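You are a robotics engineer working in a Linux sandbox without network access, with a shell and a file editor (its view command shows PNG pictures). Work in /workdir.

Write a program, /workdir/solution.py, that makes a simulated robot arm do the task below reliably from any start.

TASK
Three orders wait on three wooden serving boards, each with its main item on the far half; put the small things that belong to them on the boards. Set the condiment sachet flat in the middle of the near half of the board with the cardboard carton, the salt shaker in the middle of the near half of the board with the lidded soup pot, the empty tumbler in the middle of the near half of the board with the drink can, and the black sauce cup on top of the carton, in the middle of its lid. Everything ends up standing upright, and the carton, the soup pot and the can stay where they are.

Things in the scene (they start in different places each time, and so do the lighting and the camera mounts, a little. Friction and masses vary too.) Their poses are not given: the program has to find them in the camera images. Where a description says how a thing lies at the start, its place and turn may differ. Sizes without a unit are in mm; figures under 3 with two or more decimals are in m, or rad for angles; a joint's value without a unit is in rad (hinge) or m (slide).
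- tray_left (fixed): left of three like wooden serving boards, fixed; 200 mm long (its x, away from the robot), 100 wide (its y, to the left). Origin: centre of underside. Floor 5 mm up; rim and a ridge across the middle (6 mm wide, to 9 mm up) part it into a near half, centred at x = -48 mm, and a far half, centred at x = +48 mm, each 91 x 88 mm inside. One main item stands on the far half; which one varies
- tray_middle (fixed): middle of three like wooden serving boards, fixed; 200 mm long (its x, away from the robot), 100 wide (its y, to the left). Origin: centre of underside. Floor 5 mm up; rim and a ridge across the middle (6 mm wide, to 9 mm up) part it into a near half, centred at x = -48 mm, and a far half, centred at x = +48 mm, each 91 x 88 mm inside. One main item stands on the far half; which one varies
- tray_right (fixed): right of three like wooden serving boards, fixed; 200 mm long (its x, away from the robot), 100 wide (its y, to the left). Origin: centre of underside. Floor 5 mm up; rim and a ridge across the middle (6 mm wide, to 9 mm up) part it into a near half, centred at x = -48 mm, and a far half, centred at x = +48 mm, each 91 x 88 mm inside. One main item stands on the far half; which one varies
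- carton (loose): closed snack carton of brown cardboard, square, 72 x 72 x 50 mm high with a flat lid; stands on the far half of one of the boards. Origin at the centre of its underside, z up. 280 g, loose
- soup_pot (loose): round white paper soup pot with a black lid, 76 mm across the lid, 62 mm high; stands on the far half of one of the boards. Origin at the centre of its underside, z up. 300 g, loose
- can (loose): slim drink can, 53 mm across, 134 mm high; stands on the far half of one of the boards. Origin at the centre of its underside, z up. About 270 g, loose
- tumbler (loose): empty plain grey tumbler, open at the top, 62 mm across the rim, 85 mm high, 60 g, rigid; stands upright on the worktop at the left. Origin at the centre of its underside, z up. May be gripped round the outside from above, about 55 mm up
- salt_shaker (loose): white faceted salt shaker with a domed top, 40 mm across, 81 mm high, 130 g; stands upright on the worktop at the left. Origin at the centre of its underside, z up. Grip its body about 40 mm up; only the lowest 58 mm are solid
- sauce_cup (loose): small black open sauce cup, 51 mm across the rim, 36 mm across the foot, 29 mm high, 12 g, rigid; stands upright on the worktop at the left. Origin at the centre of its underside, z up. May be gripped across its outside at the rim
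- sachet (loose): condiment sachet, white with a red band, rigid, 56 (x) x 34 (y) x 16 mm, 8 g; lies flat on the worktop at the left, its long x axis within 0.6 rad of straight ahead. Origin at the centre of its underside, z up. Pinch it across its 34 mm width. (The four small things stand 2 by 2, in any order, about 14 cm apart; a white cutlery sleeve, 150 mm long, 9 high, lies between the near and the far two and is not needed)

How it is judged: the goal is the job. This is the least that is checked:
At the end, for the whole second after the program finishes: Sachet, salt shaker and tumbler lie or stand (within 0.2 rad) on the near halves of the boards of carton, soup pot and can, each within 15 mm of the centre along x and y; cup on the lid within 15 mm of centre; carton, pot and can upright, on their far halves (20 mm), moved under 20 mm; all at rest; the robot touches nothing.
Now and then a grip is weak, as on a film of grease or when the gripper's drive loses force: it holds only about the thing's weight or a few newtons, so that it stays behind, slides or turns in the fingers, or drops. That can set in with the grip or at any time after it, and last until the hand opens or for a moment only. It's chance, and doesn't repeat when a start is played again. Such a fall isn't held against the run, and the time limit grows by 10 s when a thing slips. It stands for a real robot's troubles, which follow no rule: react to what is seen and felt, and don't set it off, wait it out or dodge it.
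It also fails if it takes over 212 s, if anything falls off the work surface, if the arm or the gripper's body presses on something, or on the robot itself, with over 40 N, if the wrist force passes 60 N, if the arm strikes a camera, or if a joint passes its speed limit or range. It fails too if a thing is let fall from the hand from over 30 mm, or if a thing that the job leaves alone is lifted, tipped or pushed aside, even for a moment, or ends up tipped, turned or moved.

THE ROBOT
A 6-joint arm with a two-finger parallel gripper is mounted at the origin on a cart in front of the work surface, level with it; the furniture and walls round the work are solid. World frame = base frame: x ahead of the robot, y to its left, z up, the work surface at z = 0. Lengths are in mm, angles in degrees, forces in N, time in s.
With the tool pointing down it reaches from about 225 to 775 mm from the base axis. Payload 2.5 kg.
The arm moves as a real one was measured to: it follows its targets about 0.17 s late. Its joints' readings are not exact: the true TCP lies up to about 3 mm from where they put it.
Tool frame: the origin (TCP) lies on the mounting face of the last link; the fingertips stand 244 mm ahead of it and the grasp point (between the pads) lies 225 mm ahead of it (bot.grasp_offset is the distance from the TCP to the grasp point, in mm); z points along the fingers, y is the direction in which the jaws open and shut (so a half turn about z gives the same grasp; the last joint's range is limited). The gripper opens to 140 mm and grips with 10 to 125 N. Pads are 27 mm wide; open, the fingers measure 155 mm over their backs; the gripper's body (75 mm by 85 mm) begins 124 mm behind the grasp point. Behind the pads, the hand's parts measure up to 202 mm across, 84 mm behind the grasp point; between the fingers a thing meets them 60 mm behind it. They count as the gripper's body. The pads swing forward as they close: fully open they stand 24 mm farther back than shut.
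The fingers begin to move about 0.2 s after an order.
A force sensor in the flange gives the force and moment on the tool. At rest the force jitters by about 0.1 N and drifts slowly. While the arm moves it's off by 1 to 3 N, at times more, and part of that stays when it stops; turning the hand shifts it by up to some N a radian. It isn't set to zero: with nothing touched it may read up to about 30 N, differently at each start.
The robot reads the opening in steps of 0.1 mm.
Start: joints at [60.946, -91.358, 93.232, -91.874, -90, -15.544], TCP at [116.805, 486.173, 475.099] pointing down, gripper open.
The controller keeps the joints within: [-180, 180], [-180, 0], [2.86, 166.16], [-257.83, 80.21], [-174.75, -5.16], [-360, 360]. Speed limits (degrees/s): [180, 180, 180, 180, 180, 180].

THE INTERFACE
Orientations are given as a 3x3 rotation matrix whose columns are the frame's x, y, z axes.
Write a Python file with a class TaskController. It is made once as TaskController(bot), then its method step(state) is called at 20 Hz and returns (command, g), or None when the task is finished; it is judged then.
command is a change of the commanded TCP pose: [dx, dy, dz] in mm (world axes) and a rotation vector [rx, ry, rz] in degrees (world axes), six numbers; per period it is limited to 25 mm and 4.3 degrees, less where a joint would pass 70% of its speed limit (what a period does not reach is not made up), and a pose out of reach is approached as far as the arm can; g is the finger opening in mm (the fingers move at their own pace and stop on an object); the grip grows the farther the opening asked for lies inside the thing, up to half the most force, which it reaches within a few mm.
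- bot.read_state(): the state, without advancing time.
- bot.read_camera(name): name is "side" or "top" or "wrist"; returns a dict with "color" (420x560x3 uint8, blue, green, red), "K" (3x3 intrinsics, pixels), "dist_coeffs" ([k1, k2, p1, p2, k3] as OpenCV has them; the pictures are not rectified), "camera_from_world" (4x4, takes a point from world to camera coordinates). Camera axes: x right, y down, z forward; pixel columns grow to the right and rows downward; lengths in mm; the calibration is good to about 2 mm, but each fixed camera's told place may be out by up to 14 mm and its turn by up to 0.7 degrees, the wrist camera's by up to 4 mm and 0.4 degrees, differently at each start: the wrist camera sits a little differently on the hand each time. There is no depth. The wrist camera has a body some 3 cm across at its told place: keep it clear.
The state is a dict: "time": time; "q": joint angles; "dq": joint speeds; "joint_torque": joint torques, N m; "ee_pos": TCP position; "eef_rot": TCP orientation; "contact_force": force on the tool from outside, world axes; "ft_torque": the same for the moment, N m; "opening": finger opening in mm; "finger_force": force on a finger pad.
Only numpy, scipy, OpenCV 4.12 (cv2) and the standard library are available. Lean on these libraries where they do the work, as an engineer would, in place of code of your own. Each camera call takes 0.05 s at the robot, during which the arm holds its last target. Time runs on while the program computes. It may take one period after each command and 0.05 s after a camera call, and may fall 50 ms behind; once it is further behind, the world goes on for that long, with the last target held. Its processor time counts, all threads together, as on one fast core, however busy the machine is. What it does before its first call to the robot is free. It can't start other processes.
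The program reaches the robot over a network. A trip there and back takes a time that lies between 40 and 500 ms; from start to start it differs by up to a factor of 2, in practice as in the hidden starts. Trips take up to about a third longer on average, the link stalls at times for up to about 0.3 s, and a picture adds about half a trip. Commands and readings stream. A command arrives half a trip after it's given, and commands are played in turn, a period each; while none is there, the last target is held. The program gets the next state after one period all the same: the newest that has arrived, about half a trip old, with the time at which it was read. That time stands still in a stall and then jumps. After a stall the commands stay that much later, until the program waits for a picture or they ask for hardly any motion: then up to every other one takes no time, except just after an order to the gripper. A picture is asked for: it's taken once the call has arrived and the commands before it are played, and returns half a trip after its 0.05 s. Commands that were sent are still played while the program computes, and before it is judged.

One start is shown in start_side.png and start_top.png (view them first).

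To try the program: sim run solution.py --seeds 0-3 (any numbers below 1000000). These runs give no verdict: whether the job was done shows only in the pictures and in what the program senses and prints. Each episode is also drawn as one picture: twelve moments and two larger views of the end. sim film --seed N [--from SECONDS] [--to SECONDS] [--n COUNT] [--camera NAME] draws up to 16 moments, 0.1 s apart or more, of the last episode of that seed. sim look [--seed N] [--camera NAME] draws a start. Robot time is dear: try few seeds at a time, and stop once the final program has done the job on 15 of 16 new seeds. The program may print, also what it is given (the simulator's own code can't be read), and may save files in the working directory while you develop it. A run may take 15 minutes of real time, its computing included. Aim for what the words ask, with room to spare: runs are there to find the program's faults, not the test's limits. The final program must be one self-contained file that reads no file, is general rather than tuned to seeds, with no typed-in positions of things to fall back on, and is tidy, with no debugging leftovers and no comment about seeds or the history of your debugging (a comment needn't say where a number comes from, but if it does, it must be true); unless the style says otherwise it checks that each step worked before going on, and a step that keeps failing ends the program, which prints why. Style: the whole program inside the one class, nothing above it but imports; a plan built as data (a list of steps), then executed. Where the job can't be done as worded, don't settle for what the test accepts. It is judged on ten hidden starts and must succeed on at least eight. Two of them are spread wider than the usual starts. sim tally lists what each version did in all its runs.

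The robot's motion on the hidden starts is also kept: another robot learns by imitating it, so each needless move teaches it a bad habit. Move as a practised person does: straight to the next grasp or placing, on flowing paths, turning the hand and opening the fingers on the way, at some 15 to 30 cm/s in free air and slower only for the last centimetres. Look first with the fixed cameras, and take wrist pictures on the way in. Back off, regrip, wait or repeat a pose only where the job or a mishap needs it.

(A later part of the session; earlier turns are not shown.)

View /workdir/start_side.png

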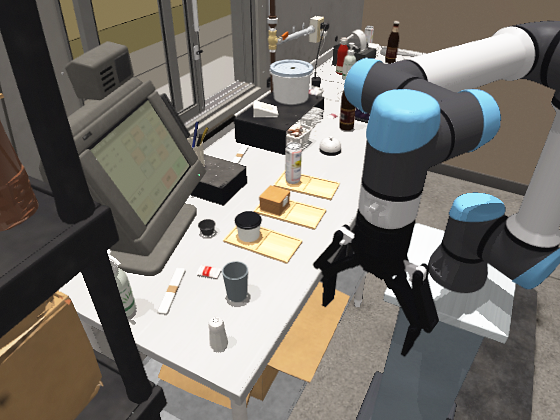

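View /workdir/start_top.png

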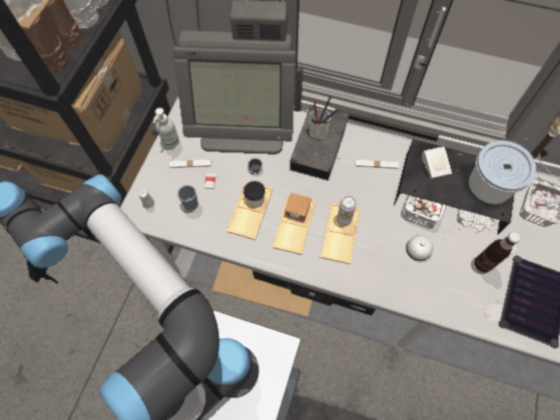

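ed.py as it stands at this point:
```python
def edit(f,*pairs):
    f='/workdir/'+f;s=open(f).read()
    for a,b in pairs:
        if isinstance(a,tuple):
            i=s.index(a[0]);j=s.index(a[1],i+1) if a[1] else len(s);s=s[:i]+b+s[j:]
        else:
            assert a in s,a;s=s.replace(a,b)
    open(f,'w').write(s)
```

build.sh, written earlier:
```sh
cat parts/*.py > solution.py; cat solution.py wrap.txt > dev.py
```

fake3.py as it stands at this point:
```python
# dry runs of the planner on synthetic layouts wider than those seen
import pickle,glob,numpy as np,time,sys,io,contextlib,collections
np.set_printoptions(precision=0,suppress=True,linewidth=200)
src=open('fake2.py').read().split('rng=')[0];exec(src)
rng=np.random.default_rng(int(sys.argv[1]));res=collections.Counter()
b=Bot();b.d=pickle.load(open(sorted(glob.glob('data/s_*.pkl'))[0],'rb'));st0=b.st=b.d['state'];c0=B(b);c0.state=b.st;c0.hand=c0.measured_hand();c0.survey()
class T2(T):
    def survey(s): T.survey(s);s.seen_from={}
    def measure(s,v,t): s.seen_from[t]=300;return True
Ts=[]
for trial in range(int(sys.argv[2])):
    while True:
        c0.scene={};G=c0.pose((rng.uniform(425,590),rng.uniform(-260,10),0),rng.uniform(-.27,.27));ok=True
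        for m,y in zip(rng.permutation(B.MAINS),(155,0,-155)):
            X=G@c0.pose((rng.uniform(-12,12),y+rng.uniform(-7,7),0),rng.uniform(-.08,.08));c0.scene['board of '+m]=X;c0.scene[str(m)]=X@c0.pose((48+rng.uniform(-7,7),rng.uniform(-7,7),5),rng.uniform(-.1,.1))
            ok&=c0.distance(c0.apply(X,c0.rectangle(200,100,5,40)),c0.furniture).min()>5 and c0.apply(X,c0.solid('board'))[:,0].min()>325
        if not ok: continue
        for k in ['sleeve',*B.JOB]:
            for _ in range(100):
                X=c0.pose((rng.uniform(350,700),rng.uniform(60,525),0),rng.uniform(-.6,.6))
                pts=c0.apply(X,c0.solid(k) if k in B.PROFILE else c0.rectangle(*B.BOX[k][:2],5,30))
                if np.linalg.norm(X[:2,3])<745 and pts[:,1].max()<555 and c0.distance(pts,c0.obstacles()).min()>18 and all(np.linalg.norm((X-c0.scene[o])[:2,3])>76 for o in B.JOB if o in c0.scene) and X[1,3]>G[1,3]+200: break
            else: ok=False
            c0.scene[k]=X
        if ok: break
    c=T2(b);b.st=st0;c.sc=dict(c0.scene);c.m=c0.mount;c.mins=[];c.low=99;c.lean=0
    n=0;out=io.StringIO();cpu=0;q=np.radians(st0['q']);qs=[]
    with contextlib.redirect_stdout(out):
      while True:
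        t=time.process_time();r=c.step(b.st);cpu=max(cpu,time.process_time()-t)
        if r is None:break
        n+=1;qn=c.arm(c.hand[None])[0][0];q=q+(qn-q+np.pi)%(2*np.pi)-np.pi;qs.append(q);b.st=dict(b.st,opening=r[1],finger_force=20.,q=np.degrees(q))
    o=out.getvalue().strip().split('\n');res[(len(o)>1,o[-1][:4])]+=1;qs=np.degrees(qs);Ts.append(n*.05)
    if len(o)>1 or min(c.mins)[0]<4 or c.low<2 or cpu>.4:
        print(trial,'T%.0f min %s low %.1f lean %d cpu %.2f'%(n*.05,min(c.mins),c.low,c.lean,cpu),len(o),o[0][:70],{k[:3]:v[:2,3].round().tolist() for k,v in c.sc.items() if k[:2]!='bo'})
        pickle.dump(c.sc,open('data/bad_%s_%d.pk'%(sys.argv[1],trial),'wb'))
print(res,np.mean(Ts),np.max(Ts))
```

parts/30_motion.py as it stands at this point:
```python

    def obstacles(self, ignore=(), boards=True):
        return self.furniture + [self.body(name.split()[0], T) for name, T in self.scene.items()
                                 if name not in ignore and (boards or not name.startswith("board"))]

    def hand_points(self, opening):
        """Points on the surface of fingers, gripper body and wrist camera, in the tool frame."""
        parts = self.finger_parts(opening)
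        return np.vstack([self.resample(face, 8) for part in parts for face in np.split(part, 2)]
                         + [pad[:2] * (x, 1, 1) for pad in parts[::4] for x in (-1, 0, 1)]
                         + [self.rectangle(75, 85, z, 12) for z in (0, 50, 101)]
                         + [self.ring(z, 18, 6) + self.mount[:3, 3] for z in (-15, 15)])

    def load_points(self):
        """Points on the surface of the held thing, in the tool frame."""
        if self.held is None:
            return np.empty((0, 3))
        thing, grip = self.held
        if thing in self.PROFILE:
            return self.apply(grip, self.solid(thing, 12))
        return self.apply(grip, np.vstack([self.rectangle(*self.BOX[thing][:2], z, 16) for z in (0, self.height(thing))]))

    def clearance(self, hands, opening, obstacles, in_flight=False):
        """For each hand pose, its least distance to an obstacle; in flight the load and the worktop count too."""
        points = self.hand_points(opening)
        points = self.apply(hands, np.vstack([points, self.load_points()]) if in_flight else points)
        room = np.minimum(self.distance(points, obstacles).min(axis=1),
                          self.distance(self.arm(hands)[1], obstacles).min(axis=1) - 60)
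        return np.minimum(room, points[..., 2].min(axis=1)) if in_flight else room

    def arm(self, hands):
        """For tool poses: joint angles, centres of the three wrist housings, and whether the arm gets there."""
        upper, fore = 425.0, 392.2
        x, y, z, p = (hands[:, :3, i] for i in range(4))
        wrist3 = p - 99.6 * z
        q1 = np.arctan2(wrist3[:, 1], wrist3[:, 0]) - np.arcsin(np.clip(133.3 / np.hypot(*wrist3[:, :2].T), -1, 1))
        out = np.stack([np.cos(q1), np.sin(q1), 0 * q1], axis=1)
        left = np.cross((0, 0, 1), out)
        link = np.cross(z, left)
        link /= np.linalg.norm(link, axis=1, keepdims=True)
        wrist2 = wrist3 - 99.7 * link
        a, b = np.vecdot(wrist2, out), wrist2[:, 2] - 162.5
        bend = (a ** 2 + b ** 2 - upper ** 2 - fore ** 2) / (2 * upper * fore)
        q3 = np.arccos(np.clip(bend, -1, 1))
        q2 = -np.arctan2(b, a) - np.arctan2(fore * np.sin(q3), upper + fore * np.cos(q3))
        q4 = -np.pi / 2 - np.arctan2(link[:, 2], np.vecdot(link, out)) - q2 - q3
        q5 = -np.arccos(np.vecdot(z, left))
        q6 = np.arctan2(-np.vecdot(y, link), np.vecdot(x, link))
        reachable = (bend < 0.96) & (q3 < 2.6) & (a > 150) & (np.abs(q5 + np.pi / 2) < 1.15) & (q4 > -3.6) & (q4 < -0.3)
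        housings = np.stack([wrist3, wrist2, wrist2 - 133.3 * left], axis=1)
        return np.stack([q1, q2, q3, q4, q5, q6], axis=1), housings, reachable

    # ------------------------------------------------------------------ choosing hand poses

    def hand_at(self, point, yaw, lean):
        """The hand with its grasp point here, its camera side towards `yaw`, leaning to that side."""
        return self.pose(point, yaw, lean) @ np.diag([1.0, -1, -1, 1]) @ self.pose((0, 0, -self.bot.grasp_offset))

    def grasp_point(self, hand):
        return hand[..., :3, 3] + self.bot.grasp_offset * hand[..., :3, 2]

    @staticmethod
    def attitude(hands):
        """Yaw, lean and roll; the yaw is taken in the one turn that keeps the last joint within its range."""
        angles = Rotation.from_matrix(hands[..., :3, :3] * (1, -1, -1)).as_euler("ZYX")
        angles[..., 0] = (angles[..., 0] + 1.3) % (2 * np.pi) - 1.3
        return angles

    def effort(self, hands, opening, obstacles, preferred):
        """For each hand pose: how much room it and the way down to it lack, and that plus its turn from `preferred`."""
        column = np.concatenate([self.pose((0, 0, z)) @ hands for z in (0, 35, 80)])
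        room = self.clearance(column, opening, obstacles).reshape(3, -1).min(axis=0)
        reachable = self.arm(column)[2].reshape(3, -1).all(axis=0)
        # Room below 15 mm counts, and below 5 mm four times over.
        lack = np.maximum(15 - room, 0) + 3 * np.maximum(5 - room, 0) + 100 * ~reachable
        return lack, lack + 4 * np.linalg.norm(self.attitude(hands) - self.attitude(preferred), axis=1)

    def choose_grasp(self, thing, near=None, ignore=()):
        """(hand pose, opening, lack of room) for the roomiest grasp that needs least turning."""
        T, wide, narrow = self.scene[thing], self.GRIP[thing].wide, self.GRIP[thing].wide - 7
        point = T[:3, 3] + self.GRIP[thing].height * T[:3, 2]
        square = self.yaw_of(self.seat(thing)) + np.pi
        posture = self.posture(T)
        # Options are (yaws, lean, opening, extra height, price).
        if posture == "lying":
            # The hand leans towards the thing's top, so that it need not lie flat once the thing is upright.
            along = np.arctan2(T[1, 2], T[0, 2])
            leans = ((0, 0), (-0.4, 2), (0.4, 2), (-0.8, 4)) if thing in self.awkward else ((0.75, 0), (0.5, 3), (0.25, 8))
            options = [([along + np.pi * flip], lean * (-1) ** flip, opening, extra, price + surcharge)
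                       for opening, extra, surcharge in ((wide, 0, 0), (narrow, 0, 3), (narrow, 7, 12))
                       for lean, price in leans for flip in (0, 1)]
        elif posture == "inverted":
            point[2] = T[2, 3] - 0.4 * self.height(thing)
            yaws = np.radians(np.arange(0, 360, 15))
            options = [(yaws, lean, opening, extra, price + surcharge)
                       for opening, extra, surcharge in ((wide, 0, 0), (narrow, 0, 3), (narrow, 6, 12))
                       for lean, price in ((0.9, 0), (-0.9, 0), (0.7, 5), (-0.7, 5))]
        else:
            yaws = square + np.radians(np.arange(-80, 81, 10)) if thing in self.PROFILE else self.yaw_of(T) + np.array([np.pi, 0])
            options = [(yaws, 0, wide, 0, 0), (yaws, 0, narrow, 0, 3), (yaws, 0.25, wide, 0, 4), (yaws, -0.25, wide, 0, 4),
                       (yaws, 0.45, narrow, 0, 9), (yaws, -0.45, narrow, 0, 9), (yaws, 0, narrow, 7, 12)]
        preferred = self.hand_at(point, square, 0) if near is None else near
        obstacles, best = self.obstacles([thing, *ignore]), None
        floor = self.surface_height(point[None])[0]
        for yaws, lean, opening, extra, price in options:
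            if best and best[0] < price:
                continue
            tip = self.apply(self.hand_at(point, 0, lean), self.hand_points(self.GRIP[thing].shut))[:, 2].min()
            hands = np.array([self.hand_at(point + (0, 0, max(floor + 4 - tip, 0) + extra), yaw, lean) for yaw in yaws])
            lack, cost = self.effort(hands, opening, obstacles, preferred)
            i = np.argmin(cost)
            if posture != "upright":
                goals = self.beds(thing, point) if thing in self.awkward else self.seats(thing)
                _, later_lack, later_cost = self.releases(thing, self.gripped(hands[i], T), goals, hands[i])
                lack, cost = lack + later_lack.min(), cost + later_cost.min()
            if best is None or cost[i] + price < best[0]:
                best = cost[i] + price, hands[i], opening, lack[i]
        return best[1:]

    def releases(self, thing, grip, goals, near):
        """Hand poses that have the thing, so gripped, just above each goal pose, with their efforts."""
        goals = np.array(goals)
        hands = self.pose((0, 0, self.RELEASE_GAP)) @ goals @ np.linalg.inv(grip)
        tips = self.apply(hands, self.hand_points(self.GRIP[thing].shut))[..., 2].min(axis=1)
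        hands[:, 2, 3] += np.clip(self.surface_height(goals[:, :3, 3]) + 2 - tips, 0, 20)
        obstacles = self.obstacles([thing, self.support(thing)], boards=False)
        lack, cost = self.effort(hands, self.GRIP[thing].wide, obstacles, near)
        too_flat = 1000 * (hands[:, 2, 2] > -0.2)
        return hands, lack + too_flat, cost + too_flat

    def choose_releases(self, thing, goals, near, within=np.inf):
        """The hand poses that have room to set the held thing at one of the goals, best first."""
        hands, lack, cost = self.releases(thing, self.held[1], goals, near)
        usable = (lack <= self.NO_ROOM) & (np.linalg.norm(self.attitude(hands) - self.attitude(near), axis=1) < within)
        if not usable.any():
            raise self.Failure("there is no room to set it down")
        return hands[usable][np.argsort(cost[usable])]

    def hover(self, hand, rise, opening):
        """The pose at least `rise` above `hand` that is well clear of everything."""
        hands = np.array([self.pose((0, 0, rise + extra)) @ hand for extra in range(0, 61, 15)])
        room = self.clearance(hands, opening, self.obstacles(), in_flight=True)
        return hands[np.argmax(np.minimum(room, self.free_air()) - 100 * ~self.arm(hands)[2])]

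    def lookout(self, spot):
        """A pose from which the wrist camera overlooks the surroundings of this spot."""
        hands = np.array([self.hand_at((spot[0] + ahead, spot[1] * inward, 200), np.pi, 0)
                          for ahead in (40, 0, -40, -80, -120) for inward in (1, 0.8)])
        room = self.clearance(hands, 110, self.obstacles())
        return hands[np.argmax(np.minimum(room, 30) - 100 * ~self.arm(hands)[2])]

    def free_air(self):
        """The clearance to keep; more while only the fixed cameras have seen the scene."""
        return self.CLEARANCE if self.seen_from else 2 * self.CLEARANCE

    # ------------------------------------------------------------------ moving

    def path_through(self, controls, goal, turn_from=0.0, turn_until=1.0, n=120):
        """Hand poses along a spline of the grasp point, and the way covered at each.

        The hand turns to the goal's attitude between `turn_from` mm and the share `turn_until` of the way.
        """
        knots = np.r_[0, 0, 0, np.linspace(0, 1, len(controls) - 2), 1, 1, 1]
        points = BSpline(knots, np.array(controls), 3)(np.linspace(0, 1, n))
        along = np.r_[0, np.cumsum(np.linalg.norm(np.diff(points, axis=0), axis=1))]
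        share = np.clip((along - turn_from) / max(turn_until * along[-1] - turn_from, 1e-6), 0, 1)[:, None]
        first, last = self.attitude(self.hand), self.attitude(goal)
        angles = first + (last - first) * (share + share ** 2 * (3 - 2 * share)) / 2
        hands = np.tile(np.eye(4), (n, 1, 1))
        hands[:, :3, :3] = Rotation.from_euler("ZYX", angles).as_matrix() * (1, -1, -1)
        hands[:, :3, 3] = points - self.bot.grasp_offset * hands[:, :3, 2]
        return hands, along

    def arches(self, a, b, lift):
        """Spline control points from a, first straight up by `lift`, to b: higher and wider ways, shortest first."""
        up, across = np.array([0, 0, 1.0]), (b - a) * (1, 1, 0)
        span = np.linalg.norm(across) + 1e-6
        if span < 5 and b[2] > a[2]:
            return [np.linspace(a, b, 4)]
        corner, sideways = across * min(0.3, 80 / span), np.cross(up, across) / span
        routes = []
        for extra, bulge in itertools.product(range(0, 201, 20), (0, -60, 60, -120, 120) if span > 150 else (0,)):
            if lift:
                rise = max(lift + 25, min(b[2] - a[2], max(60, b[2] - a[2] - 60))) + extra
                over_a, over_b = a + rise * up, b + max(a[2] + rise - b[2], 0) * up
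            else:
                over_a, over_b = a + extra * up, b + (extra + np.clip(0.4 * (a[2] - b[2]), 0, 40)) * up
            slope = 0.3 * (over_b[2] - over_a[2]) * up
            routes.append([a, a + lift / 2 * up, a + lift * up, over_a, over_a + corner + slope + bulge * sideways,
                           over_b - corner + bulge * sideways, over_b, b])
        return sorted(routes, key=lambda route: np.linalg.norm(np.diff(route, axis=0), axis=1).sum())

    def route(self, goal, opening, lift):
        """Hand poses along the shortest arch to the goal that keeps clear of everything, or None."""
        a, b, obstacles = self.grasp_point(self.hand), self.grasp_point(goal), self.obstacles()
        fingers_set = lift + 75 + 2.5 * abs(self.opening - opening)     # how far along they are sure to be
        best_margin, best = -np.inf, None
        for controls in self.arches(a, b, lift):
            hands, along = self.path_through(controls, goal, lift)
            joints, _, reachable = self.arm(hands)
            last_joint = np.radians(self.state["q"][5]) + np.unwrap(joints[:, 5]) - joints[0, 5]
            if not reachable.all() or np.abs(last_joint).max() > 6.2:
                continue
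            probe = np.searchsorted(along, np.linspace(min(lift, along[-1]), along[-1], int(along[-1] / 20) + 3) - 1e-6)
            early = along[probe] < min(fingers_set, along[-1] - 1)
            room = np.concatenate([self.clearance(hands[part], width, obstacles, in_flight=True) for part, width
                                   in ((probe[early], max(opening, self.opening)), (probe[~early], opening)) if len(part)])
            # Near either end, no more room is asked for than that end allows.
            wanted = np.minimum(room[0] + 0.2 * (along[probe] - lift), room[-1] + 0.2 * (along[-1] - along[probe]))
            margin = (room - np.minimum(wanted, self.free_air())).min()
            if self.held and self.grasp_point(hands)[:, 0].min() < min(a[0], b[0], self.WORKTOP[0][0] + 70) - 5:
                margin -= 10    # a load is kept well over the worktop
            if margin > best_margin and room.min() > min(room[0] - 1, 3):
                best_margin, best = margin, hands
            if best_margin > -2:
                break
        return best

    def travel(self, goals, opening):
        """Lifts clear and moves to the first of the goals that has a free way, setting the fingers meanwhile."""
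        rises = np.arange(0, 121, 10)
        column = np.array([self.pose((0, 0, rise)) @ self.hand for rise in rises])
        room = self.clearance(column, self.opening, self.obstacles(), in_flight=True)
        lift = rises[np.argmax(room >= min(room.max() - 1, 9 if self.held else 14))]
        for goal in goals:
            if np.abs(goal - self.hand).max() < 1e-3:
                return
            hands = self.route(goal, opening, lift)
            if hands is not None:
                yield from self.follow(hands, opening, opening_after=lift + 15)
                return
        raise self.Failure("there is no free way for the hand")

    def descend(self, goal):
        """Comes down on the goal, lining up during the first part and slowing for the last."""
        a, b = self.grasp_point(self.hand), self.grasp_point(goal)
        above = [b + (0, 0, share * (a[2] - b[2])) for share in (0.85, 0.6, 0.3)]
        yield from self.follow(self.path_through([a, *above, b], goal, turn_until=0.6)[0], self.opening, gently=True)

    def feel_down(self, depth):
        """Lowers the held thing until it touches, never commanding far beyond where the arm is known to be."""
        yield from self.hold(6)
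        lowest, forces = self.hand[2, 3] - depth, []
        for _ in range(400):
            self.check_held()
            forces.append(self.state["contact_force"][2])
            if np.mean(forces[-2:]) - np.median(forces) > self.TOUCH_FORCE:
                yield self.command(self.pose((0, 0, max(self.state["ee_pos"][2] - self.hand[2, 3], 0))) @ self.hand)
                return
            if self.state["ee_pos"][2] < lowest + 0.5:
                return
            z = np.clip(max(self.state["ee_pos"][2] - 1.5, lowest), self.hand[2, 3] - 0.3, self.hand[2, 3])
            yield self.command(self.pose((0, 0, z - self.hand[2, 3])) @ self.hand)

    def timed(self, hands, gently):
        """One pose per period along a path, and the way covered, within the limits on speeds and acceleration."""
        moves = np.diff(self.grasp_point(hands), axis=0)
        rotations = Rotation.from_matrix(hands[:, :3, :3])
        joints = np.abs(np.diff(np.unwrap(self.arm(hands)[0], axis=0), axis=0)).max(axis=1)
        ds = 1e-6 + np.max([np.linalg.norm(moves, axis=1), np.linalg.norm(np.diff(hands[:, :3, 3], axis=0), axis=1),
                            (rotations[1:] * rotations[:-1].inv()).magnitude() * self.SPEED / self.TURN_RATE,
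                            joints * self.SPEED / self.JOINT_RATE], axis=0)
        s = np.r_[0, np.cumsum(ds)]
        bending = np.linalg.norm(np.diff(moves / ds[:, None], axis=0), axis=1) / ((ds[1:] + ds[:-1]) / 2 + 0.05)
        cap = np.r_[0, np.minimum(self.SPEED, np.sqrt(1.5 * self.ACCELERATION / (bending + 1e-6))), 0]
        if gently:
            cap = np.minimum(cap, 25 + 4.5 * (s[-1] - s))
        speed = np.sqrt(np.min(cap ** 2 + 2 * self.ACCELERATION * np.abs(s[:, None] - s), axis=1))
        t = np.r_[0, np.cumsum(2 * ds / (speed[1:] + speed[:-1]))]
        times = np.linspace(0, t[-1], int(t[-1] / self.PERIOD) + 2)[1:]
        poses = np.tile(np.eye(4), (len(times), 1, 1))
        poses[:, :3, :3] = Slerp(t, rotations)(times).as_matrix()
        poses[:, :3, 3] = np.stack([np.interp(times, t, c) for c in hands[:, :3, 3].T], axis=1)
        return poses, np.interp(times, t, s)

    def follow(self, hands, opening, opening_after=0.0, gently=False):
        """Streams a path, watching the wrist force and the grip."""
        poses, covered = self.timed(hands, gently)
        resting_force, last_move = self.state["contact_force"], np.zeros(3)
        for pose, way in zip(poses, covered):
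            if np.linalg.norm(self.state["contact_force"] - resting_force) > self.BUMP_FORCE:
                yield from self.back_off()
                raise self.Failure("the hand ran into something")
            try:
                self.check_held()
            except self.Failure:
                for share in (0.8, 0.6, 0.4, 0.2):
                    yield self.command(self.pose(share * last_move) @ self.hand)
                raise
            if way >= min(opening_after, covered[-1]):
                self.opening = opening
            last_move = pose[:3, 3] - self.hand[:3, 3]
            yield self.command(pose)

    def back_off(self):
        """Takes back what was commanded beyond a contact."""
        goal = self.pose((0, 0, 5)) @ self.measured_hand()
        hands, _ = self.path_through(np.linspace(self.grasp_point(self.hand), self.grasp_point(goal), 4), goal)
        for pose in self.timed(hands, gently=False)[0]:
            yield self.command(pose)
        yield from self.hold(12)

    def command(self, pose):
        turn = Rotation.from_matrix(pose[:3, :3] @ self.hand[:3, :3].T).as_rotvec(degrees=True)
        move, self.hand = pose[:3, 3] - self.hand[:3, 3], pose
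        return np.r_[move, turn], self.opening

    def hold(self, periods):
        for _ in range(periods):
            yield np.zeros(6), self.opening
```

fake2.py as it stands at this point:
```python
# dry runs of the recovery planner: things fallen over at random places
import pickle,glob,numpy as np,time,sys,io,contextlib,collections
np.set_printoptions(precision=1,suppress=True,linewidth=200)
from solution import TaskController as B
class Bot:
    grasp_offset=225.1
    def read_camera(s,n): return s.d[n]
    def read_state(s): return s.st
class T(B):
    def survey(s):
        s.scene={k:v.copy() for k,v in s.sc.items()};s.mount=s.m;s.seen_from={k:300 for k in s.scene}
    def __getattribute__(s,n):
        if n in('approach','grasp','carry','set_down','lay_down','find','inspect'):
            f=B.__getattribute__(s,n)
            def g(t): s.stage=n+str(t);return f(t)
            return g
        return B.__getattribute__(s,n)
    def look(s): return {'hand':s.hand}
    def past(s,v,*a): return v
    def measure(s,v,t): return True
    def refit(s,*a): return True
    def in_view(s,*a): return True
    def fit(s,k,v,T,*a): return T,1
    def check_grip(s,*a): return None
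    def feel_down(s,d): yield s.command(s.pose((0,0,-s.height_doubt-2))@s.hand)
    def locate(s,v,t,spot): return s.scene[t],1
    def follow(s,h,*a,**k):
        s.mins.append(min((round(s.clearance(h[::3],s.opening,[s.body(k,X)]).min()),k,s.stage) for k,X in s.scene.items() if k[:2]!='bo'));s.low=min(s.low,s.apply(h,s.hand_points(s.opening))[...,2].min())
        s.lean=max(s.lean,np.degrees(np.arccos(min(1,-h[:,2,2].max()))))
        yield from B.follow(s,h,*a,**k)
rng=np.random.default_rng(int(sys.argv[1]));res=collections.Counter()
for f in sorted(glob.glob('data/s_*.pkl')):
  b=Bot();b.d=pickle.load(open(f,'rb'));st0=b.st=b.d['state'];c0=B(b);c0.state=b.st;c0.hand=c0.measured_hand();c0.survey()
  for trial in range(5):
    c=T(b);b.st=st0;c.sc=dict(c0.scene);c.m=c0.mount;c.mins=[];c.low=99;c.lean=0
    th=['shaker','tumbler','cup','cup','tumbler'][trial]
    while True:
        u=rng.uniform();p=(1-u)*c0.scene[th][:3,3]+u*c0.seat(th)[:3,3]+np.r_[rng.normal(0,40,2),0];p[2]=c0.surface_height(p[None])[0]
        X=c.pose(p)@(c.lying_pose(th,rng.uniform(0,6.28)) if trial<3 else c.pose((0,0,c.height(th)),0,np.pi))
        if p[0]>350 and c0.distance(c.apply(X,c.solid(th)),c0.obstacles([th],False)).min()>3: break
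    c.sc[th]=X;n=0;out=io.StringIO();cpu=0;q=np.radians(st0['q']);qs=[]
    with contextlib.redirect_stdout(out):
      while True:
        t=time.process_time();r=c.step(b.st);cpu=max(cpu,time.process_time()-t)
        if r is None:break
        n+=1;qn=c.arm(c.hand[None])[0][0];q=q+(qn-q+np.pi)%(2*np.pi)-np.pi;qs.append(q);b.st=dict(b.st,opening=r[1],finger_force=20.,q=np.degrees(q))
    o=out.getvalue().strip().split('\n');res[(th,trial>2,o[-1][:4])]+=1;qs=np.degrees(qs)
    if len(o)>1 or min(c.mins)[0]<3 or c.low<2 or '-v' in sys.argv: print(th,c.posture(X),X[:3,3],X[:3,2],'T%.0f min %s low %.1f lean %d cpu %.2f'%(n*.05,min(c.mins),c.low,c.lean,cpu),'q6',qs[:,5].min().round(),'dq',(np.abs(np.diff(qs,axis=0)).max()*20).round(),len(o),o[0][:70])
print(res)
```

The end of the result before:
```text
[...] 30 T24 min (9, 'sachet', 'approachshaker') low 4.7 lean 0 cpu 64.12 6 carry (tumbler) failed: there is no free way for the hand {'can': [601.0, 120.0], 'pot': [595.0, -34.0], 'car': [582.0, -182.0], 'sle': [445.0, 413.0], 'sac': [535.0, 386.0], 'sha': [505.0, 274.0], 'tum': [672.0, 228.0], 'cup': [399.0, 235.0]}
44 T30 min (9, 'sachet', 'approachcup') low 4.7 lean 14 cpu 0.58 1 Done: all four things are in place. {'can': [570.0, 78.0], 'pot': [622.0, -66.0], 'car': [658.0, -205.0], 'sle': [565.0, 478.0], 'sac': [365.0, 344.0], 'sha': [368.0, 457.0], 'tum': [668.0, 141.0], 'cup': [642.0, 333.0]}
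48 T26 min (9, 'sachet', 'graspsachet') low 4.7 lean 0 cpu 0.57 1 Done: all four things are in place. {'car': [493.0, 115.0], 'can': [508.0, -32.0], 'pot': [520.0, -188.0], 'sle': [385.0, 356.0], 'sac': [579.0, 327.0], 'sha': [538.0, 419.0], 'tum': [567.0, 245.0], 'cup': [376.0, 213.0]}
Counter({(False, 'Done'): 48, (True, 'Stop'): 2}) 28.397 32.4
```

```bash
cd /workdir && cat > t7.py <<'E'
import sys
exec(open('fake3.py').read().split('Ts=[]')[0].replace('int(sys.argv[1])','0'))
class T3(T2):
    def route(c,goal,opening,lift):
        r=T2.route(c,goal,opening,lift)
        if r is None:
            a, b, obstacles = c.grasp_point(c.hand), c.grasp_point(goal), c.obstacles()
            print(c.stage,'a',a,'b',b,np.degrees(c.attitude(c.hand)),np.degrees(c.attitude(goal)),'lift',lift)
            column = np.array([c.pose((0, 0, z)) @ c.hand for z in range(0,200,10)])
            print(c.clearance(column,c.opening,obstacles,True),c.arm(column)[2]*1)
            for controls in c.arches(a,b,lift)[::4]:
                hands, along = c.path_through(controls, goal, lift)
                joints,_,re=c.arm(hands)
                print(re.mean().round(2),c.grasp_point(hands)[:,2].max().round(),c.clearance(hands[::6],max(opening,c.opening),obstacles,True))
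            raise SystemExit
        return r
c=T3(b);b.st=st0;c.sc=pickle.load(open(sys.argv[1],'rb'));c.m=c0.mount;c.mins=[];c.low=99;c.lean=0;q=np.radians(st0['q'])
while True:
    r=c.step(b.st)
    if r is None:break
    qn=c.arm(c.hand[None])[0][0];q=q+(qn-q+np.pi)%(2*np.pi)-np.pi;b.st=dict(b.st,opening=r[1],finger_force=20.,q=np.degrees(q))
E
for f in 3_18 3_30; do OMP_NUM_THREADS=1 python3 t7.py data/bad_$f.pk; done
```

```text
carrytumbler a [698.6 108.9  55. ] b [ 435.9 -252.7  102. ] [188.8   0.    0. ] [178.8   0.    0. ] lift 20
[ 0.   7.3 11.1  5.1  0.8  5.5 10.1 13.6 12.5 14.7 19.3 12.5  5.6  8.9 13.5 18.1 22.7 27.4 32.  36.6] [1 1 1 1 1 1 1 1 1 1 1 1 1 1 1 1 1 1 1 1]
1.0 102.0 [  0.    6.7   7.6   9.7  11.7   7.1   2.6   4.3  11.8   8.6  11.5  19.9  14.    7.  -20.  -20.   10.9  23.2  29.2  36. ]
1.0 122.0 [ 0.   6.8  7.7 10.4  9.   1.4  4.5 13.2 25.4 32.7 33.7 12.  12.  12.   7.6  0.  22.2 51.5 43.9 39.3]
1.0 142.0 [ 0.   6.8  7.9 11.1  5.9  1.3  7.7 14.1 16.8  6.7  9.8 10.9 11.4 31.8 21.9 20.  -1.4 -1.2 21.4 35.4]
1.0 162.0 [ 0.   6.9  8.1 11.7  2.9  4.5 14.  19.5 31.4 41.6 50.4 51.9 52.  52.  40.7 40.  45.7 53.4 49.  45.6]
1.0 122.0 [ 0.   6.8  7.7 10.4  9.   1.5  5.3 15.7 31.3 46.4 25.2 11.9 12.  12.  28.  43.3 50.1 57.6 54.9 42.5]
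1.0 142.0 [  0.    6.8   7.9  11.1   5.9   1.2   7.   11.5  10.5   6.6   9.8  10.9  11.   11.   45.7  48.9  -5.5 -21.5   7.4  32.6]
1.0 222.0 [  0.    7.    8.6   8.8   2.1  12.8  17.6  10.1  24.9  40.5  57.9  79.6 101.1 107.2 100.   85.3  52.2  39.6  36.4  42.4]
1.0 222.0 [  0.    7.    8.6   8.8   2.1  12.7  16.9   7.3  19.   29.4  40.6  58.   90.9  95.8 100.4  63.3  30.   25.2  23.4  39.3]
1.0 242.0 [  0.    7.1   8.8   7.5   3.7  13.3  18.2  18.1  38.6  60.2  84.3 112.3 132.  131.  120.2 120.   95.6  74.7  55.5  45.6]
1.0 202.0 [ 0.   7.   8.4 10.1  0.5 10.6 15.4 20.7 30.2 54.7 85.2 91.8 92.  92.  95.4 90.9 94.4 89.5 63.  48.8]
1.0 222.0 [  0.    7.    8.6   8.8   2.1  12.6  16.2   4.5  13.2  18.3  25.   50.9  91.   91.  101.2  62.7  28.   25.2  12.   36.3]
1.0 302.0 [  0.    7.3   9.4   3.7   8.4  15.8  12.6  34.8  56.   75.   94.2 116.5 145.9 184.1 170.8 134.7 116.6 107.8  84.5  43.5]
1.0 302.0 [  0.    7.3   9.4   3.7   8.4  15.7  11.9  32.3  50.2  63.9  76.9  94.6 124.9 170.7 157.4 122.  108.5 103.3  79.9  40.5]
1.0 282.0 [  0.    7.2   9.2   5.    6.8  13.2   9.4  33.4  60.   88.6 119.7 154.2 172.  172.  169.8 165.7 152.  122.5  87.   48.8]
carrytumbler a [672.1 227.7  55. ] b [511.4 133.8 102. ] [193.5   0.    0. ] [173.5   0.    0. ] lift 20
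[ 0.   5.9  9.7  2.7 -3.7  0.9  5.6 10.2 10.5 12.9 17.6 10.2  1.3  4.4  9.  13.6 18.2 22.9 27.5 32.1] [1 1 1 1 1 1 1 1 1 1 1 1 1 1 1 1 1 1 1 1]
1.0 102.0 [  0.    6.7   6.2   8.4   9.7   4.8   0.2  -0.7   6.   14.8  25.6  18.5   5.4   0.2  -7.8 -10.    3.6  11.8  22.7  30.4]
1.0 142.0 [ 0.   6.7  6.5  9.8  3.6 -3.2  3.8 12.1 18.2 25.8 36.8 25.2 13.4  5.4 -3.  -7.1  5.9 18.  29.1 33.3]
1.0 142.0 [ 0.   6.7  6.5  9.8  3.6 -3.1  4.1 13.2 21.2 31.2 45.  54.9 56.4 53.  48.1 43.4 40.1 40.9 40.4 35.6]
1.0 182.0 [ 0.   6.7  6.9  9.  -2.5  2.8 10.8 16.4 15.  18.6 30.3 37.7 29.5 18.3 10.3  6.4 10.  18.  29.3 37. ]
1.0 122.0 [  0.    6.8   6.4   9.1   6.6  -1.   -1.5   3.6   8.8  14.1  20.1  22.8  19.8  15.7   4.2 -14.4 -24.5 -12.6  11.   26. ]
1.0 142.0 [ 0.   6.7  6.5  9.8  3.6 -3.1  4.4 14.2 24.2 36.7 53.2 71.7 87.  87.  87.  87.  80.7 63.7 52.1 38. ]
1.0 202.0 [ 0.   6.7  7.1  7.7 -4.   5.8 10.1 13.4  8.9 19.9 30.2 23.6  9.4  8.   8.   8.   8.   5.7 18.6 34.6]
1.0 222.0 [ 0.   6.6  7.3  6.5 -2.4  8.9 15.1  5.7 21.7 37.9 53.9 69.7 75.9 74.4 71.3 65.4 59.  50.6 41.3 39.5]
1.0 262.0 [ 0.   6.6  7.7  3.9  0.7  9.6  6.3 17.  34.8 50.5 64.7 78.3 74.2 70.4 68.8 68.3 68.8 66.7 52.2 37. ]
1.0 202.0 [ 0.   6.7  7.1  7.7 -4.   5.7 10.  12.8  6.4 15.2 22.9 26.4 22.3 17.6 12.5  8.   8.   5.7 10.9 32.4]
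1.0 222.0 [  0.    6.6   7.3   6.5  -2.4   8.9  15.6   6.9  24.1  42.6  61.1  79.6  97.5 115.  124.5 115.3  98.7  76.2  52.8  42. ]
1.0 282.0 [ 0.   6.6  7.9  2.6  2.3 10.4  3.  22.4 40.1 54.5 66.5 77.7 88.1 88.  88.  88.  88.  83.8 62.8 34.7]
1.0 302.0 [  0.    6.5   8.1   1.3   3.9  13.4   7.7  28.8  47.9  63.1  75.6  86.9  98.6 108.  108.  108.  108.  103.3  79.1  35.9]
1.0 282.0 [ 0.   6.6  7.9  2.6  2.3 10.5  2.6 21.3 37.6 49.8 59.2 67.8 77.4 89.4 88.5 88.  88.  83.8 61.  32.4]
```

```bash
cd /workdir && python3 - <<'E'
from ed import edit
edit('parts/30_motion.py',
(("    def arches(self","        up, across"),
'''    def way_out(self):
        """How to lift clear: the height, and the sideways slant, which is none unless something overhangs."""
        rises, inward = np.arange(0, 121, 10), self.hand[:3, 3] * (-1, -1, 0) / np.hypot(*self.hand[:2, 3])
        ways = []
        for slant in (0, 0.5, 1):
            column = np.array([self.pose((0, 0, rise) + min(rise, 60) * slant * inward) @ self.hand for rise in rises])
            room = self.clearance(column, self.opening, self.obstacles(), in_flight=True)
            squeeze = np.max(np.minimum(np.maximum.accumulate(room), 12) - room)     # room gained and lost again
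            lift = rises[np.argmax(room >= min(room.max() - 1, 9 if self.held else 14))]
            ways.append((squeeze + 3 * slant, lift, slant * inward))
            if squeeze < 2:
                break
        return min(ways, key=lambda way: way[0])[1:]

    def arches(self, a, b, lift, slant):
        """Spline control points from a, first up by `lift`, to b: higher and wider ways, shortest first."""
'''),
("if span < 5 and b[2] > a[2]:","if span < 5 and b[2] > a[2] and not slant.any():"),
("over_a, over_b = a + rise * up, b","over_a, over_b = a + rise * up + min(rise, 60) * slant, b"),
('''            routes.append([a, a + lift / 2 * up, a + lift * up, over_a, over_a + corner + slope + bulge * sideways,
                           over_b - corner + bulge * sideways, over_b, b])
''','''            routes.append([*np.linspace(a, a + lift * (up + slant), 3), over_a,
                           over_a + corner + slope + bulge * sideways, over_b - corner + bulge * sideways, over_b, b])
'''),
("def route(self, goal, opening, lift):","def route(self, goal, opening, lift, slant):"),
("self.arches(a, b, lift):","self.arches(a, b, lift, slant):"),
(("        rises = np.arange(0, 121, 10)\n        column = np.array([self.pose((0, 0, rise)) @ self.hand","            if np.abs(goal - self.hand)"),
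'''        lift, slant = self.way_out()
        for goal in itertools.islice(goals, 8):
'''),
("self.route(goal, opening, lift)","self.route(goal, opening, lift, slant)"),
)
E
sh build.sh; sed -i 's/def route(c,goal,opening,lift)/def route(c,goal,opening,lift,slant)/; s/T2.route(c,goal,opening,lift)/T2.route(c,goal,opening,lift,slant)/; s/c.arches(a,b,lift)/c.arches(a,b,lift,slant)/' t7.py
for f in 3_18 3_30; do OMP_NUM_THREADS=1 python3 t7.py data/bad_$f.pk; done
sed -i 's/ or cpu>.4:/ or cpu>1:/' fake3.py
for s in 3 4 5 6; do OMP_NUM_THREADS=1 python3 fake3.py $s 120 > /tmp/f3_$s.txt 2>&1 & done; wait; cat /tmp/f3_[3-6].txt
```

```text
Done: all four things are in place.
Done: all four things are in place.
Counter({(False, 'Done'): 120}) 28.769583333333337 34.45
Traceback (most recent call last):
  File "/workdir/fake3.py", line 30, in <module>
    t=time.process_time();r=c.step(b.st);cpu=max(cpu,time.process_time()-t)
                            ~~~~~~^^^^^^
  File "/workdir/solution.py", line 103, in step
    return next(self.program, None)
  File "/workdir/solution.py", line 109, in run
    yield from self.execute(self.make_plan())
  File "/workdir/solution.py", line 144, in execute
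    yield from getattr(self, action)(thing)
  File "/workdir/solution.py", line 187, in approach
    T, score = self.search_fallen(thing, view, spots) if len(spots) else (None, 0)
               ~~~~~~~~~~~~~~~~~~^^^^^^^^^^^^^^^^^^^^
  File "/workdir/solution.py", line 803, in search_fallen
    coarse, candidates = self.halved(view), []
                         ~~~~~~~~~~~^^^^^^
  File "/workdir/solution.py", line 561, in halved
    small = self.analyse(cv2.pyrDown(view["image"]), np.diag([0.5, 0.5, 1]) @ view["P"], view["camera"])
                                     ~~~~^^^^^^^^^
KeyError: 'image'
Counter({(False, 'Done'): 120}) 28.757916666666667 33.4
Traceback (most recent call last):
  File "/workdir/fake3.py", line 30, in <module>
    t=time.process_time();r=c.step(b.st);cpu=max(cpu,time.process_time()-t)
                            ~~~~~~^^^^^^
  File "/workdir/solution.py", line 103, in step
    return next(self.program, None)
  File "/workdir/solution.py", line 109, in run
    yield from self.execute(self.make_plan())
  File "/workdir/solution.py", line 144, in execute
    yield from getattr(self, action)(thing)
  File "/workdir/solution.py", line 187, in approach
    T, score = self.search_fallen(thing, view, spots) if len(spots) else (None, 0)
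               ~~~~~~~~~~~~~~~~~~^^^^^^^^^^^^^^^^^^^^
  File "/workdir/solution.py", line 803, in search_fallen
    coarse, candidates = self.halved(view), []
                         ~~~~~~~~~~~^^^^^^
  File "/workdir/solution.py", line 561, in halved
    small = self.analyse(cv2.pyrDown(view["image"]), np.diag([0.5, 0.5, 1]) @ view["P"], view["camera"])
                                     ~~~~^^^^^^^^^
KeyError: 'image'
```

```bash
cd /workdir && sed -i 's/    def locate(s,v,t,spot): return s.scene\[t\],1/&\n    def search_fallen(s,t,v,spots): return s.scene[t],1/' fake2.py
for s in 4 6 7 8; do OMP_NUM_THREADS=1 python3 fake3.py $s 120 > /tmp/f3_$s.txt 2>&1 & done; wait; cat /tmp/f3_[4678].txt
```

```text
25 T10 min (103, 'tumbler', 'findsachet') low 99.0 lean 14 cpu 0.28 6 grasp (sachet) failed: there is no room for the fingers {'pot': [486.0, 82.0], 'can': [524.0, -76.0], 'car': [552.0, -225.0], 'sle': [499.0, 280.0], 'sac': [634.0, 388.0], 'sha': [441.0, 311.0], 'tum': [605.0, 209.0], 'cup': [467.0, 405.0]}
Counter({(False, 'Done'): 119, (True, 'Stop'): 1}) 28.412916666666668 34.35
55 T15 min (120, 'pot', 'approachsachet') low 99.0 lean 25 cpu 0.36 6 grasp (sachet) failed: there is no room for the fingers {'pot': [489.0, 112.0], 'can': [538.0, -30.0], 'car': [560.0, -194.0], 'sle': [512.0, 280.0], 'sac': [638.0, 341.0], 'sha': [415.0, 282.0], 'tum': [415.0, 518.0], 'cup': [530.0, 448.0]}
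Counter({(False, 'Done'): 119, (True, 'Stop'): 1}) 28.397916666666667 34.550000000000004
Counter({(False, 'Done'): 120}) 28.765 32.800000000000004
31 T9 min (26, 'can', 'findcup') low 99.0 lean 0 cpu 0.37 6 grasp (cup) failed: there is no room for the fingers {'can': [651.0, 110.0], 'pot': [625.0, -55.0], 'car': [618.0, -207.0], 'sle': [501.0, 251.0], 'sac': [595.0, 439.0], 'sha': [586.0, 302.0], 'tum': [564.0, 211.0], 'cup': [684.0, 199.0]}
Counter({(False, 'Done'): 119, (True, 'Stop'): 1}) 28.622083333333332 32.25
```

```bash
cd /workdir && for s in 1 2 3; do OMP_NUM_THREADS=1 python3 fake2.py $s > /tmp/f2_$s.txt 2>&1 & done; OMP_NUM_THREADS=1 python3 fake.py; wait; cat /tmp/f2_[123].txt
```

```text
Done: all four things are in place.
0.6 27.9 [13.5  3. ] [563, 133, 44, 29, 115, 86, 30, 21, 35, 24] [54, 10, 31, 15, 10, 8, 42, 3, 4, 10, 19, 38, 10, 11, 19, 20, 11]
Done: all four things are in place.
-0.4 27.9 [13.5  3.5] [499, 31, 21, 24, 31, 26, 22, 25] [105, 11, 43, 20, 11, 10, 43, 38, 11, 10, 19, 15, 10, 8, 36, 3, 4]
Done: all four things are in place.
-3.1 31.9 [13.5  3.4] [658, 89, 35, 187, 51, 132, 75, 31, 27] [97, 11, 30, 20, 11, 8, 31, 3, 4, 10, 50, 15, 10, 10, 36, 38, 11]
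Done: all four things are in place.
-0.1 27.5 [13.4  3.3] [512, 30, 20, 26, 40, 36, 24, 97, 44] [52, 11, 28, 20, 11, 10, 43, 15, 10, 8, 20, 3, 4, 10, 15, 38, 11]
Done: all four things are in place.
-0.5 27.8 [13.4  3.7] [549, 134, 31, 20, 33, 63, 184, 67, 22, 62, 24, 27] [26, 11, 29, 20, 11, 10, 21, 15, 10, 8, 33, 3, 4, 10, 19, 38, 10]
Done: all four things are in place.
0.3 31.2 [13.5  3.7] [509, 108, 41, 93, 54, 74, 30, 31] [29, 10, 20, 15, 10, 8, 30, 3, 4, 11, 34, 38, 10, 11, 45, 20, 11]
Done: all four things are in place.
3.0 25.5 [13.5  2.7] [511, 33, 30, 41, 23, 40, 21, 36, 23, 28, 42] [91, 11, 23, 20, 11, 10, 54, 38, 10, 10, 51, 15, 10, 8, 29, 3, 4]
Done: all four things are in place.
-3.9 27.9 [13.5  3.6] [587, 82, 32, 20, 95, 20, 38, 31, 32, 26] [100, 11, 30, 38, 10, 11, 46, 20, 11, 10, 52, 15, 10, 8, 34, 3, 4]
Done: all four things are in place.
-2.4 27.1 [13.4  3.6] [587, 31, 31, 39, 27, 31, 32, 32, 24] [100, 10, 41, 38, 11, 11, 34, 20, 11, 8, 42, 3, 4, 10, 50, 15, 10]
Done: all four things are in place.
0.7 28.2 [13.4  3.1] [620, 61, 50, 28, 27, 67, 21, 91, 21, 43, 23, 39, 20] [54, 10, 17, 38, 11, 8, 24, 3, 3, 10, 31, 15, 10, 11, 36, 20, 11]
Done: all four things are in place.
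-3.1 30.3 [13.5  3.7] [547, 203, 57, 100, 29, 39, 30, 23, 32] [105, 10, 33, 15, 10, 8, 21, 3, 4, 10, 37, 38, 10, 11, 33, 20, 11]
Done: all four things are in place.
0.7 29.7 [13.5  3.7] [673, 34, 32, 50, 38, 27, 28, 30] [105, 11, 37, 20, 11, 10, 27, 15, 10, 9, 38, 3, 4, 10, 56, 38, 10]
shaker lying [568.8 252.5  19.6] [-0.8  0.5 -0.1] T31 min (2, 'shaker', 'carrycup') low 3.9 lean 51 cpu 1.81 q6 -223.0 dq 103.0 1 Done: all four things are in place.
tumbler lying [540.5  50.7  24.4] [-1.  -0.2  0.1] T25 min (9, 'sachet', 'approachtumbler') low 4.7 lean 45 cpu 1.86 q6 -210.0 dq 88.0 6 grasp (tumbler) failed: there is no room for the fingers
cup lying [ 410.9 -178.3   22.4] [-0.2  1.   0.3] T38 min (2, 'carton', 'graspcup') low 4.7 lean 42 cpu 1.20 q6 -236.0 dq 100.0 1 Done: all four things are in place.
cup inverted [527.2 256.7  29. ] [ 0.  0. -1.] T4 min (11, 'cup', 'graspcup') low 6.0 lean 51 cpu 0.75 q6 -147.0 dq 109.0 6 lay_down (cup) failed: there is no room to set it down
tumbler inverted [559.3  68.3  85. ] [ 0.  0. -1.] T39 min (-3, 'pot', 'lay_downtumbler') low 4.7 lean 56 cpu 1.18 q6 -328.0 dq 109.0 1 Done: all four things are in place.
tumbler lying [408.  -15.7  29.4] [ 0.6 -0.8  0.1] T18 min (11, 'shaker', 'approachtumbler') low 21.7 lean 22 cpu 1.51 q6 -230.0 dq 106.0 6 grasp (tumbler) failed: there is no room for the fingers
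cup lying [656.7 188.5  17.4] [ 0.5 -0.8  0.3] T30 min (11, 'shaker', 'approachtumbler') low 21.7 lean 45 cpu 2.17 q6 -230.0 dq 106.0 6 grasp (cup) failed: there is no room for the fingers
shaker lying [436.1 -81.3  19.6] [-0.6 -0.8 -0.1] T31 min (8, 'shaker', 'graspshaker') low 4.7 lean 51 cpu 1.20 q6 -308.0 dq 102.0 2 approach (shaker) failed: there is no free way for the hand
shaker lying [448.7  63.   24.6] [ 0.3 -1.  -0.1] T30 min (1, 'carton', 'carryshaker') low 3.9 lean 51 cpu 1.17 q6 -231.0 dq 99.0 1 Done: all four things are in place.
cup lying [508.6 -13.5  22.4] [0.2 0.9 0.3] T30 min (2, 'can', 'carrycup') low 4.7 lean 61 cpu 1.38 q6 -329.0 dq 108.0 1 Done: all four things are in place.
cup inverted [605.5 116.5  29. ] [ 0.  0. -1.] T15 min (11, 'can', 'graspcup') low 3.8 lean 64 cpu 0.95 q6 -219.0 dq 97.0 6 find (cup) failed: there is no free way for the hand
cup lying [ 520.9 -149.    17.4] [-0.8  0.6  0.3] T12 min (21, 'can', 'findcup') low 99.0 lean 22 cpu 1.60 q6 -216.0 dq 73.0 6 grasp (cup) failed: there is no room for the fingers
tumbler lying [637.8 202.6  24.4] [ 0.7 -0.7  0.1] T14 min (116, 'pot', 'findtumbler') low 99.0 lean 45 cpu 1.87 q6 -185.0 dq 76.0 6 grasp (tumbler) failed: there is no room for the fingers
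tumbler inverted [446.8 110.9  85. ] [ 0.  0. -1.] T21 min (9, 'sachet', 'approachtumbler') low 4.7 lean 51 cpu 1.32 q6 -225.0 dq 103.0 6 lay_down (tumbler) failed: there is no room to set it down
tumbler lying [463.9  25.2  24.4] [ 0.4 -0.9  0.1] T30 min (2, 'can', 'carrytumbler') low 4.7 lean 71 cpu 2.32 q6 -226.0 dq 108.0 1 Done: all four things are in place.
Counter({('shaker', False, 'Done'): 12, ('tumbler', True, 'Done'): 11, ('cup', False, 'Done'): 10, ('cup', True, 'Done'): 10, ('tumbler', False, 'Done'): 9, ('tumbler', False, 'Stop'): 3, ('cup', True, 'Stop'): 2, ('cup', False, 'Stop'): 2, ('tumbler', True, 'Stop'): 1})
cup inverted [ 473.6 -118.9   29. ] [ 0.  0. -1.] T18 min (18, 'can', 'findcup') low 90.7 lean 51 cpu 0.84 q6 -217.0 dq 72.0 6 grasp (cup) failed: there is no room for the fingers
shaker lying [378.3  91.4  19.6] [-0.3 -1.  -0.1] T31 min (8, 'shaker', 'graspshaker') low 4.7 lean 51 cpu 1.63 q6 -319.0 dq 109.0 2 approach (shaker) failed: there is no free way for the hand
cup lying [607.6  31.4  17.4] [-0.8  0.5  0.3] T24 min (11, 'shaker', 'approachtumbler') low 21.7 lean 0 cpu 2.22 q6 -230.0 dq 106.0 6 grasp (cup) failed: there is no room for the fingers
cup lying [505.4   9.7  22.4] [ 0.9 -0.2  0.3] T24 min (9, 'sachet', 'approachcup') low 4.7 lean 22 cpu 2.00 q6 -240.0 dq 95.0 6 grasp (cup) failed: there is no room for the fingers
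cup lying [489.9  14.1  17.4] [-0.2  0.9  0.3] T21 min (11, 'shaker', 'approachcup') low 21.7 lean 22 cpu 1.58 q6 -219.0 dq 103.0 6 grasp (cup) failed: there is no room for the fingers
cup inverted [ 560.8 -163.7   29. ] [ 0.  0. -1.] T17 min (4, 'can', 'findcup') low 90.6 lean 40 cpu 0.88 q6 -215.0 dq 96.0 6 grasp (cup) failed: there is no room for the fingers
shaker lying [474.  -93.6  19.6] [-0.2  1.  -0.1] T28 min (0, 'can', 'approachshaker') low 4.7 lean 51 cpu 1.12 q6 -222.0 dq 73.0 1 Done: all four things are in place.
tumbler inverted [ 391.9 -126.1   90. ] [ 0.  0. -1.] T41 min (9, 'sachet', 'graspsachet') low 4.7 lean 51 cpu 0.71 q6 -318.0 dq 108.0 2 approach (tumbler) failed: there is no free way for the hand
cup lying [527.2  50.3  17.4] [0.1 1.  0.3] T37 min (1, 'pot', 'graspcup') low 4.0 lean 46 cpu 2.22 q6 -320.0 dq 105.0 1 Done: all four things are in place.
shaker lying [517.9  43.6  19.6] [ 1.  -0.3 -0.1] T34 min (9, 'sachet', 'approachtumbler') low 4.7 lean 22 cpu 2.75 q6 -225.0 dq 103.0 6 grasp (shaker) failed: there is no room for the fingers
cup inverted [444.5 -75.4  34. ] [ 0.  0. -1.] T8 min (7, 'pot', 'graspcup') low 5.9 lean 52 cpu 1.19 q6 -312.0 dq 102.0 6 find (cup) failed: there is no free way for the hand
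tumbler lying [481.2 188.4  24.4] [0.6 0.8 0.1] T26 min (9, 'sachet', 'approachtumbler') low 4.7 lean 28 cpu 2.26 q6 -226.0 dq 105.0 6 grasp (tumbler) failed: there is no room for the fingers
Counter({('tumbler', True, 'Done'): 12, ('shaker', False, 'Done'): 11, ('tumbler', False, 'Done'): 11, ('cup', False, 'Done'): 9, ('cup', True, 'Done'): 9, ('cup', True, 'Stop'): 3, ('cup', False, 'Stop'): 3, ('shaker', False, 'Stop'): 1, ('tumbler', False, 'Stop'): 1})
shaker lying [ 468.8 -142.1   24.6] [-0.2  1.  -0.1] T31 min (2, 'can', 'graspshaker') low 4.7 lean 51 cpu 1.19 q6 -232.0 dq 76.0 1 Done: all four things are in place.
cup lying [427.5   2.5  22.4] [ 0.2 -0.9  0.3] T28 min (11, 'shaker', 'approachtumbler') low 21.7 lean 22 cpu 2.15 q6 -230.0 dq 107.0 6 grasp (cup) failed: there is no room for the fingers
tumbler lying [446.4 235.2  24.4] [ 0.5 -0.8  0.1] T23 min (9, 'sachet', 'approachshaker') low 4.7 lean 0 cpu 1.93 q6 -219.0 dq 98.0 6 grasp (shaker) failed: there is no room for the fingers
shaker lying [481.5  32.3  19.6] [-0.8  0.6 -0.1] T11 min (21, 'can', 'findshaker') low 99.0 lean 22 cpu 1.45 q6 -201.0 dq 88.0 6 grasp (shaker) failed: there is no room for the fingers
tumbler lying [429.8  95.9  24.4] [-0.5 -0.8  0.1] T30 min (8, 'tumbler', 'grasptumbler') low 4.7 lean 42 cpu 1.67 q6 -302.0 dq 107.0 2 approach (tumbler) failed: there is no free way for the hand
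tumbler lying [ 416.4 -151.2   29.4] [0.7 0.7 0.1] T11 min (57, 'can', 'findtumbler') low 99.0 lean 0 cpu 1.36 q6 -259.0 dq 109.0 6 grasp (tumbler) failed: there is no room for the fingers
shaker lying [511.  309.7  19.6] [-0.8 -0.6 -0.1] T29 min (10, 'cup', 'approachshaker') low 12.7 lean 42 cpu 1.42 q6 -216.0 dq 98.0 6 grasp (shaker) failed: there is no room for the fingers
cup lying [601.6 174.4  17.4] [-1.  -0.   0.3] T23 min (9, 'sachet', 'approachcup') low 4.0 lean 14 cpu 2.92 q6 -216.0 dq 86.0 6 grasp (cup) failed: there is no room for the fingers
tumbler inverted [ 461.7 -119.6   85. ] [ 0.  0. -1.] T41 min (9, 'sachet', 'approachcup') low 4.0 lean 56 cpu 1.15 q6 -321.0 dq 104.0 2 approach (tumbler) failed: there is no free way for the hand
cup lying [ 494.8 -233.8   22.4] [0.9 0.3 0.3] T42 min (-5, 'can', 'lay_downcup') low 4.7 lean 61 cpu 1.37 q6 -330.0 dq 99.0 1 Done: all four things are in place.
Counter({('cup', True, 'Done'): 12, ('tumbler', True, 'Done'): 12, ('shaker', False, 'Done'): 10, ('tumbler', False, 'Done'): 10, ('cup', False, 'Done'): 10, ('cup', False, 'Stop'): 2, ('tumbler', False, 'Stop'): 2, ('shaker', False, 'Stop'): 2})
```

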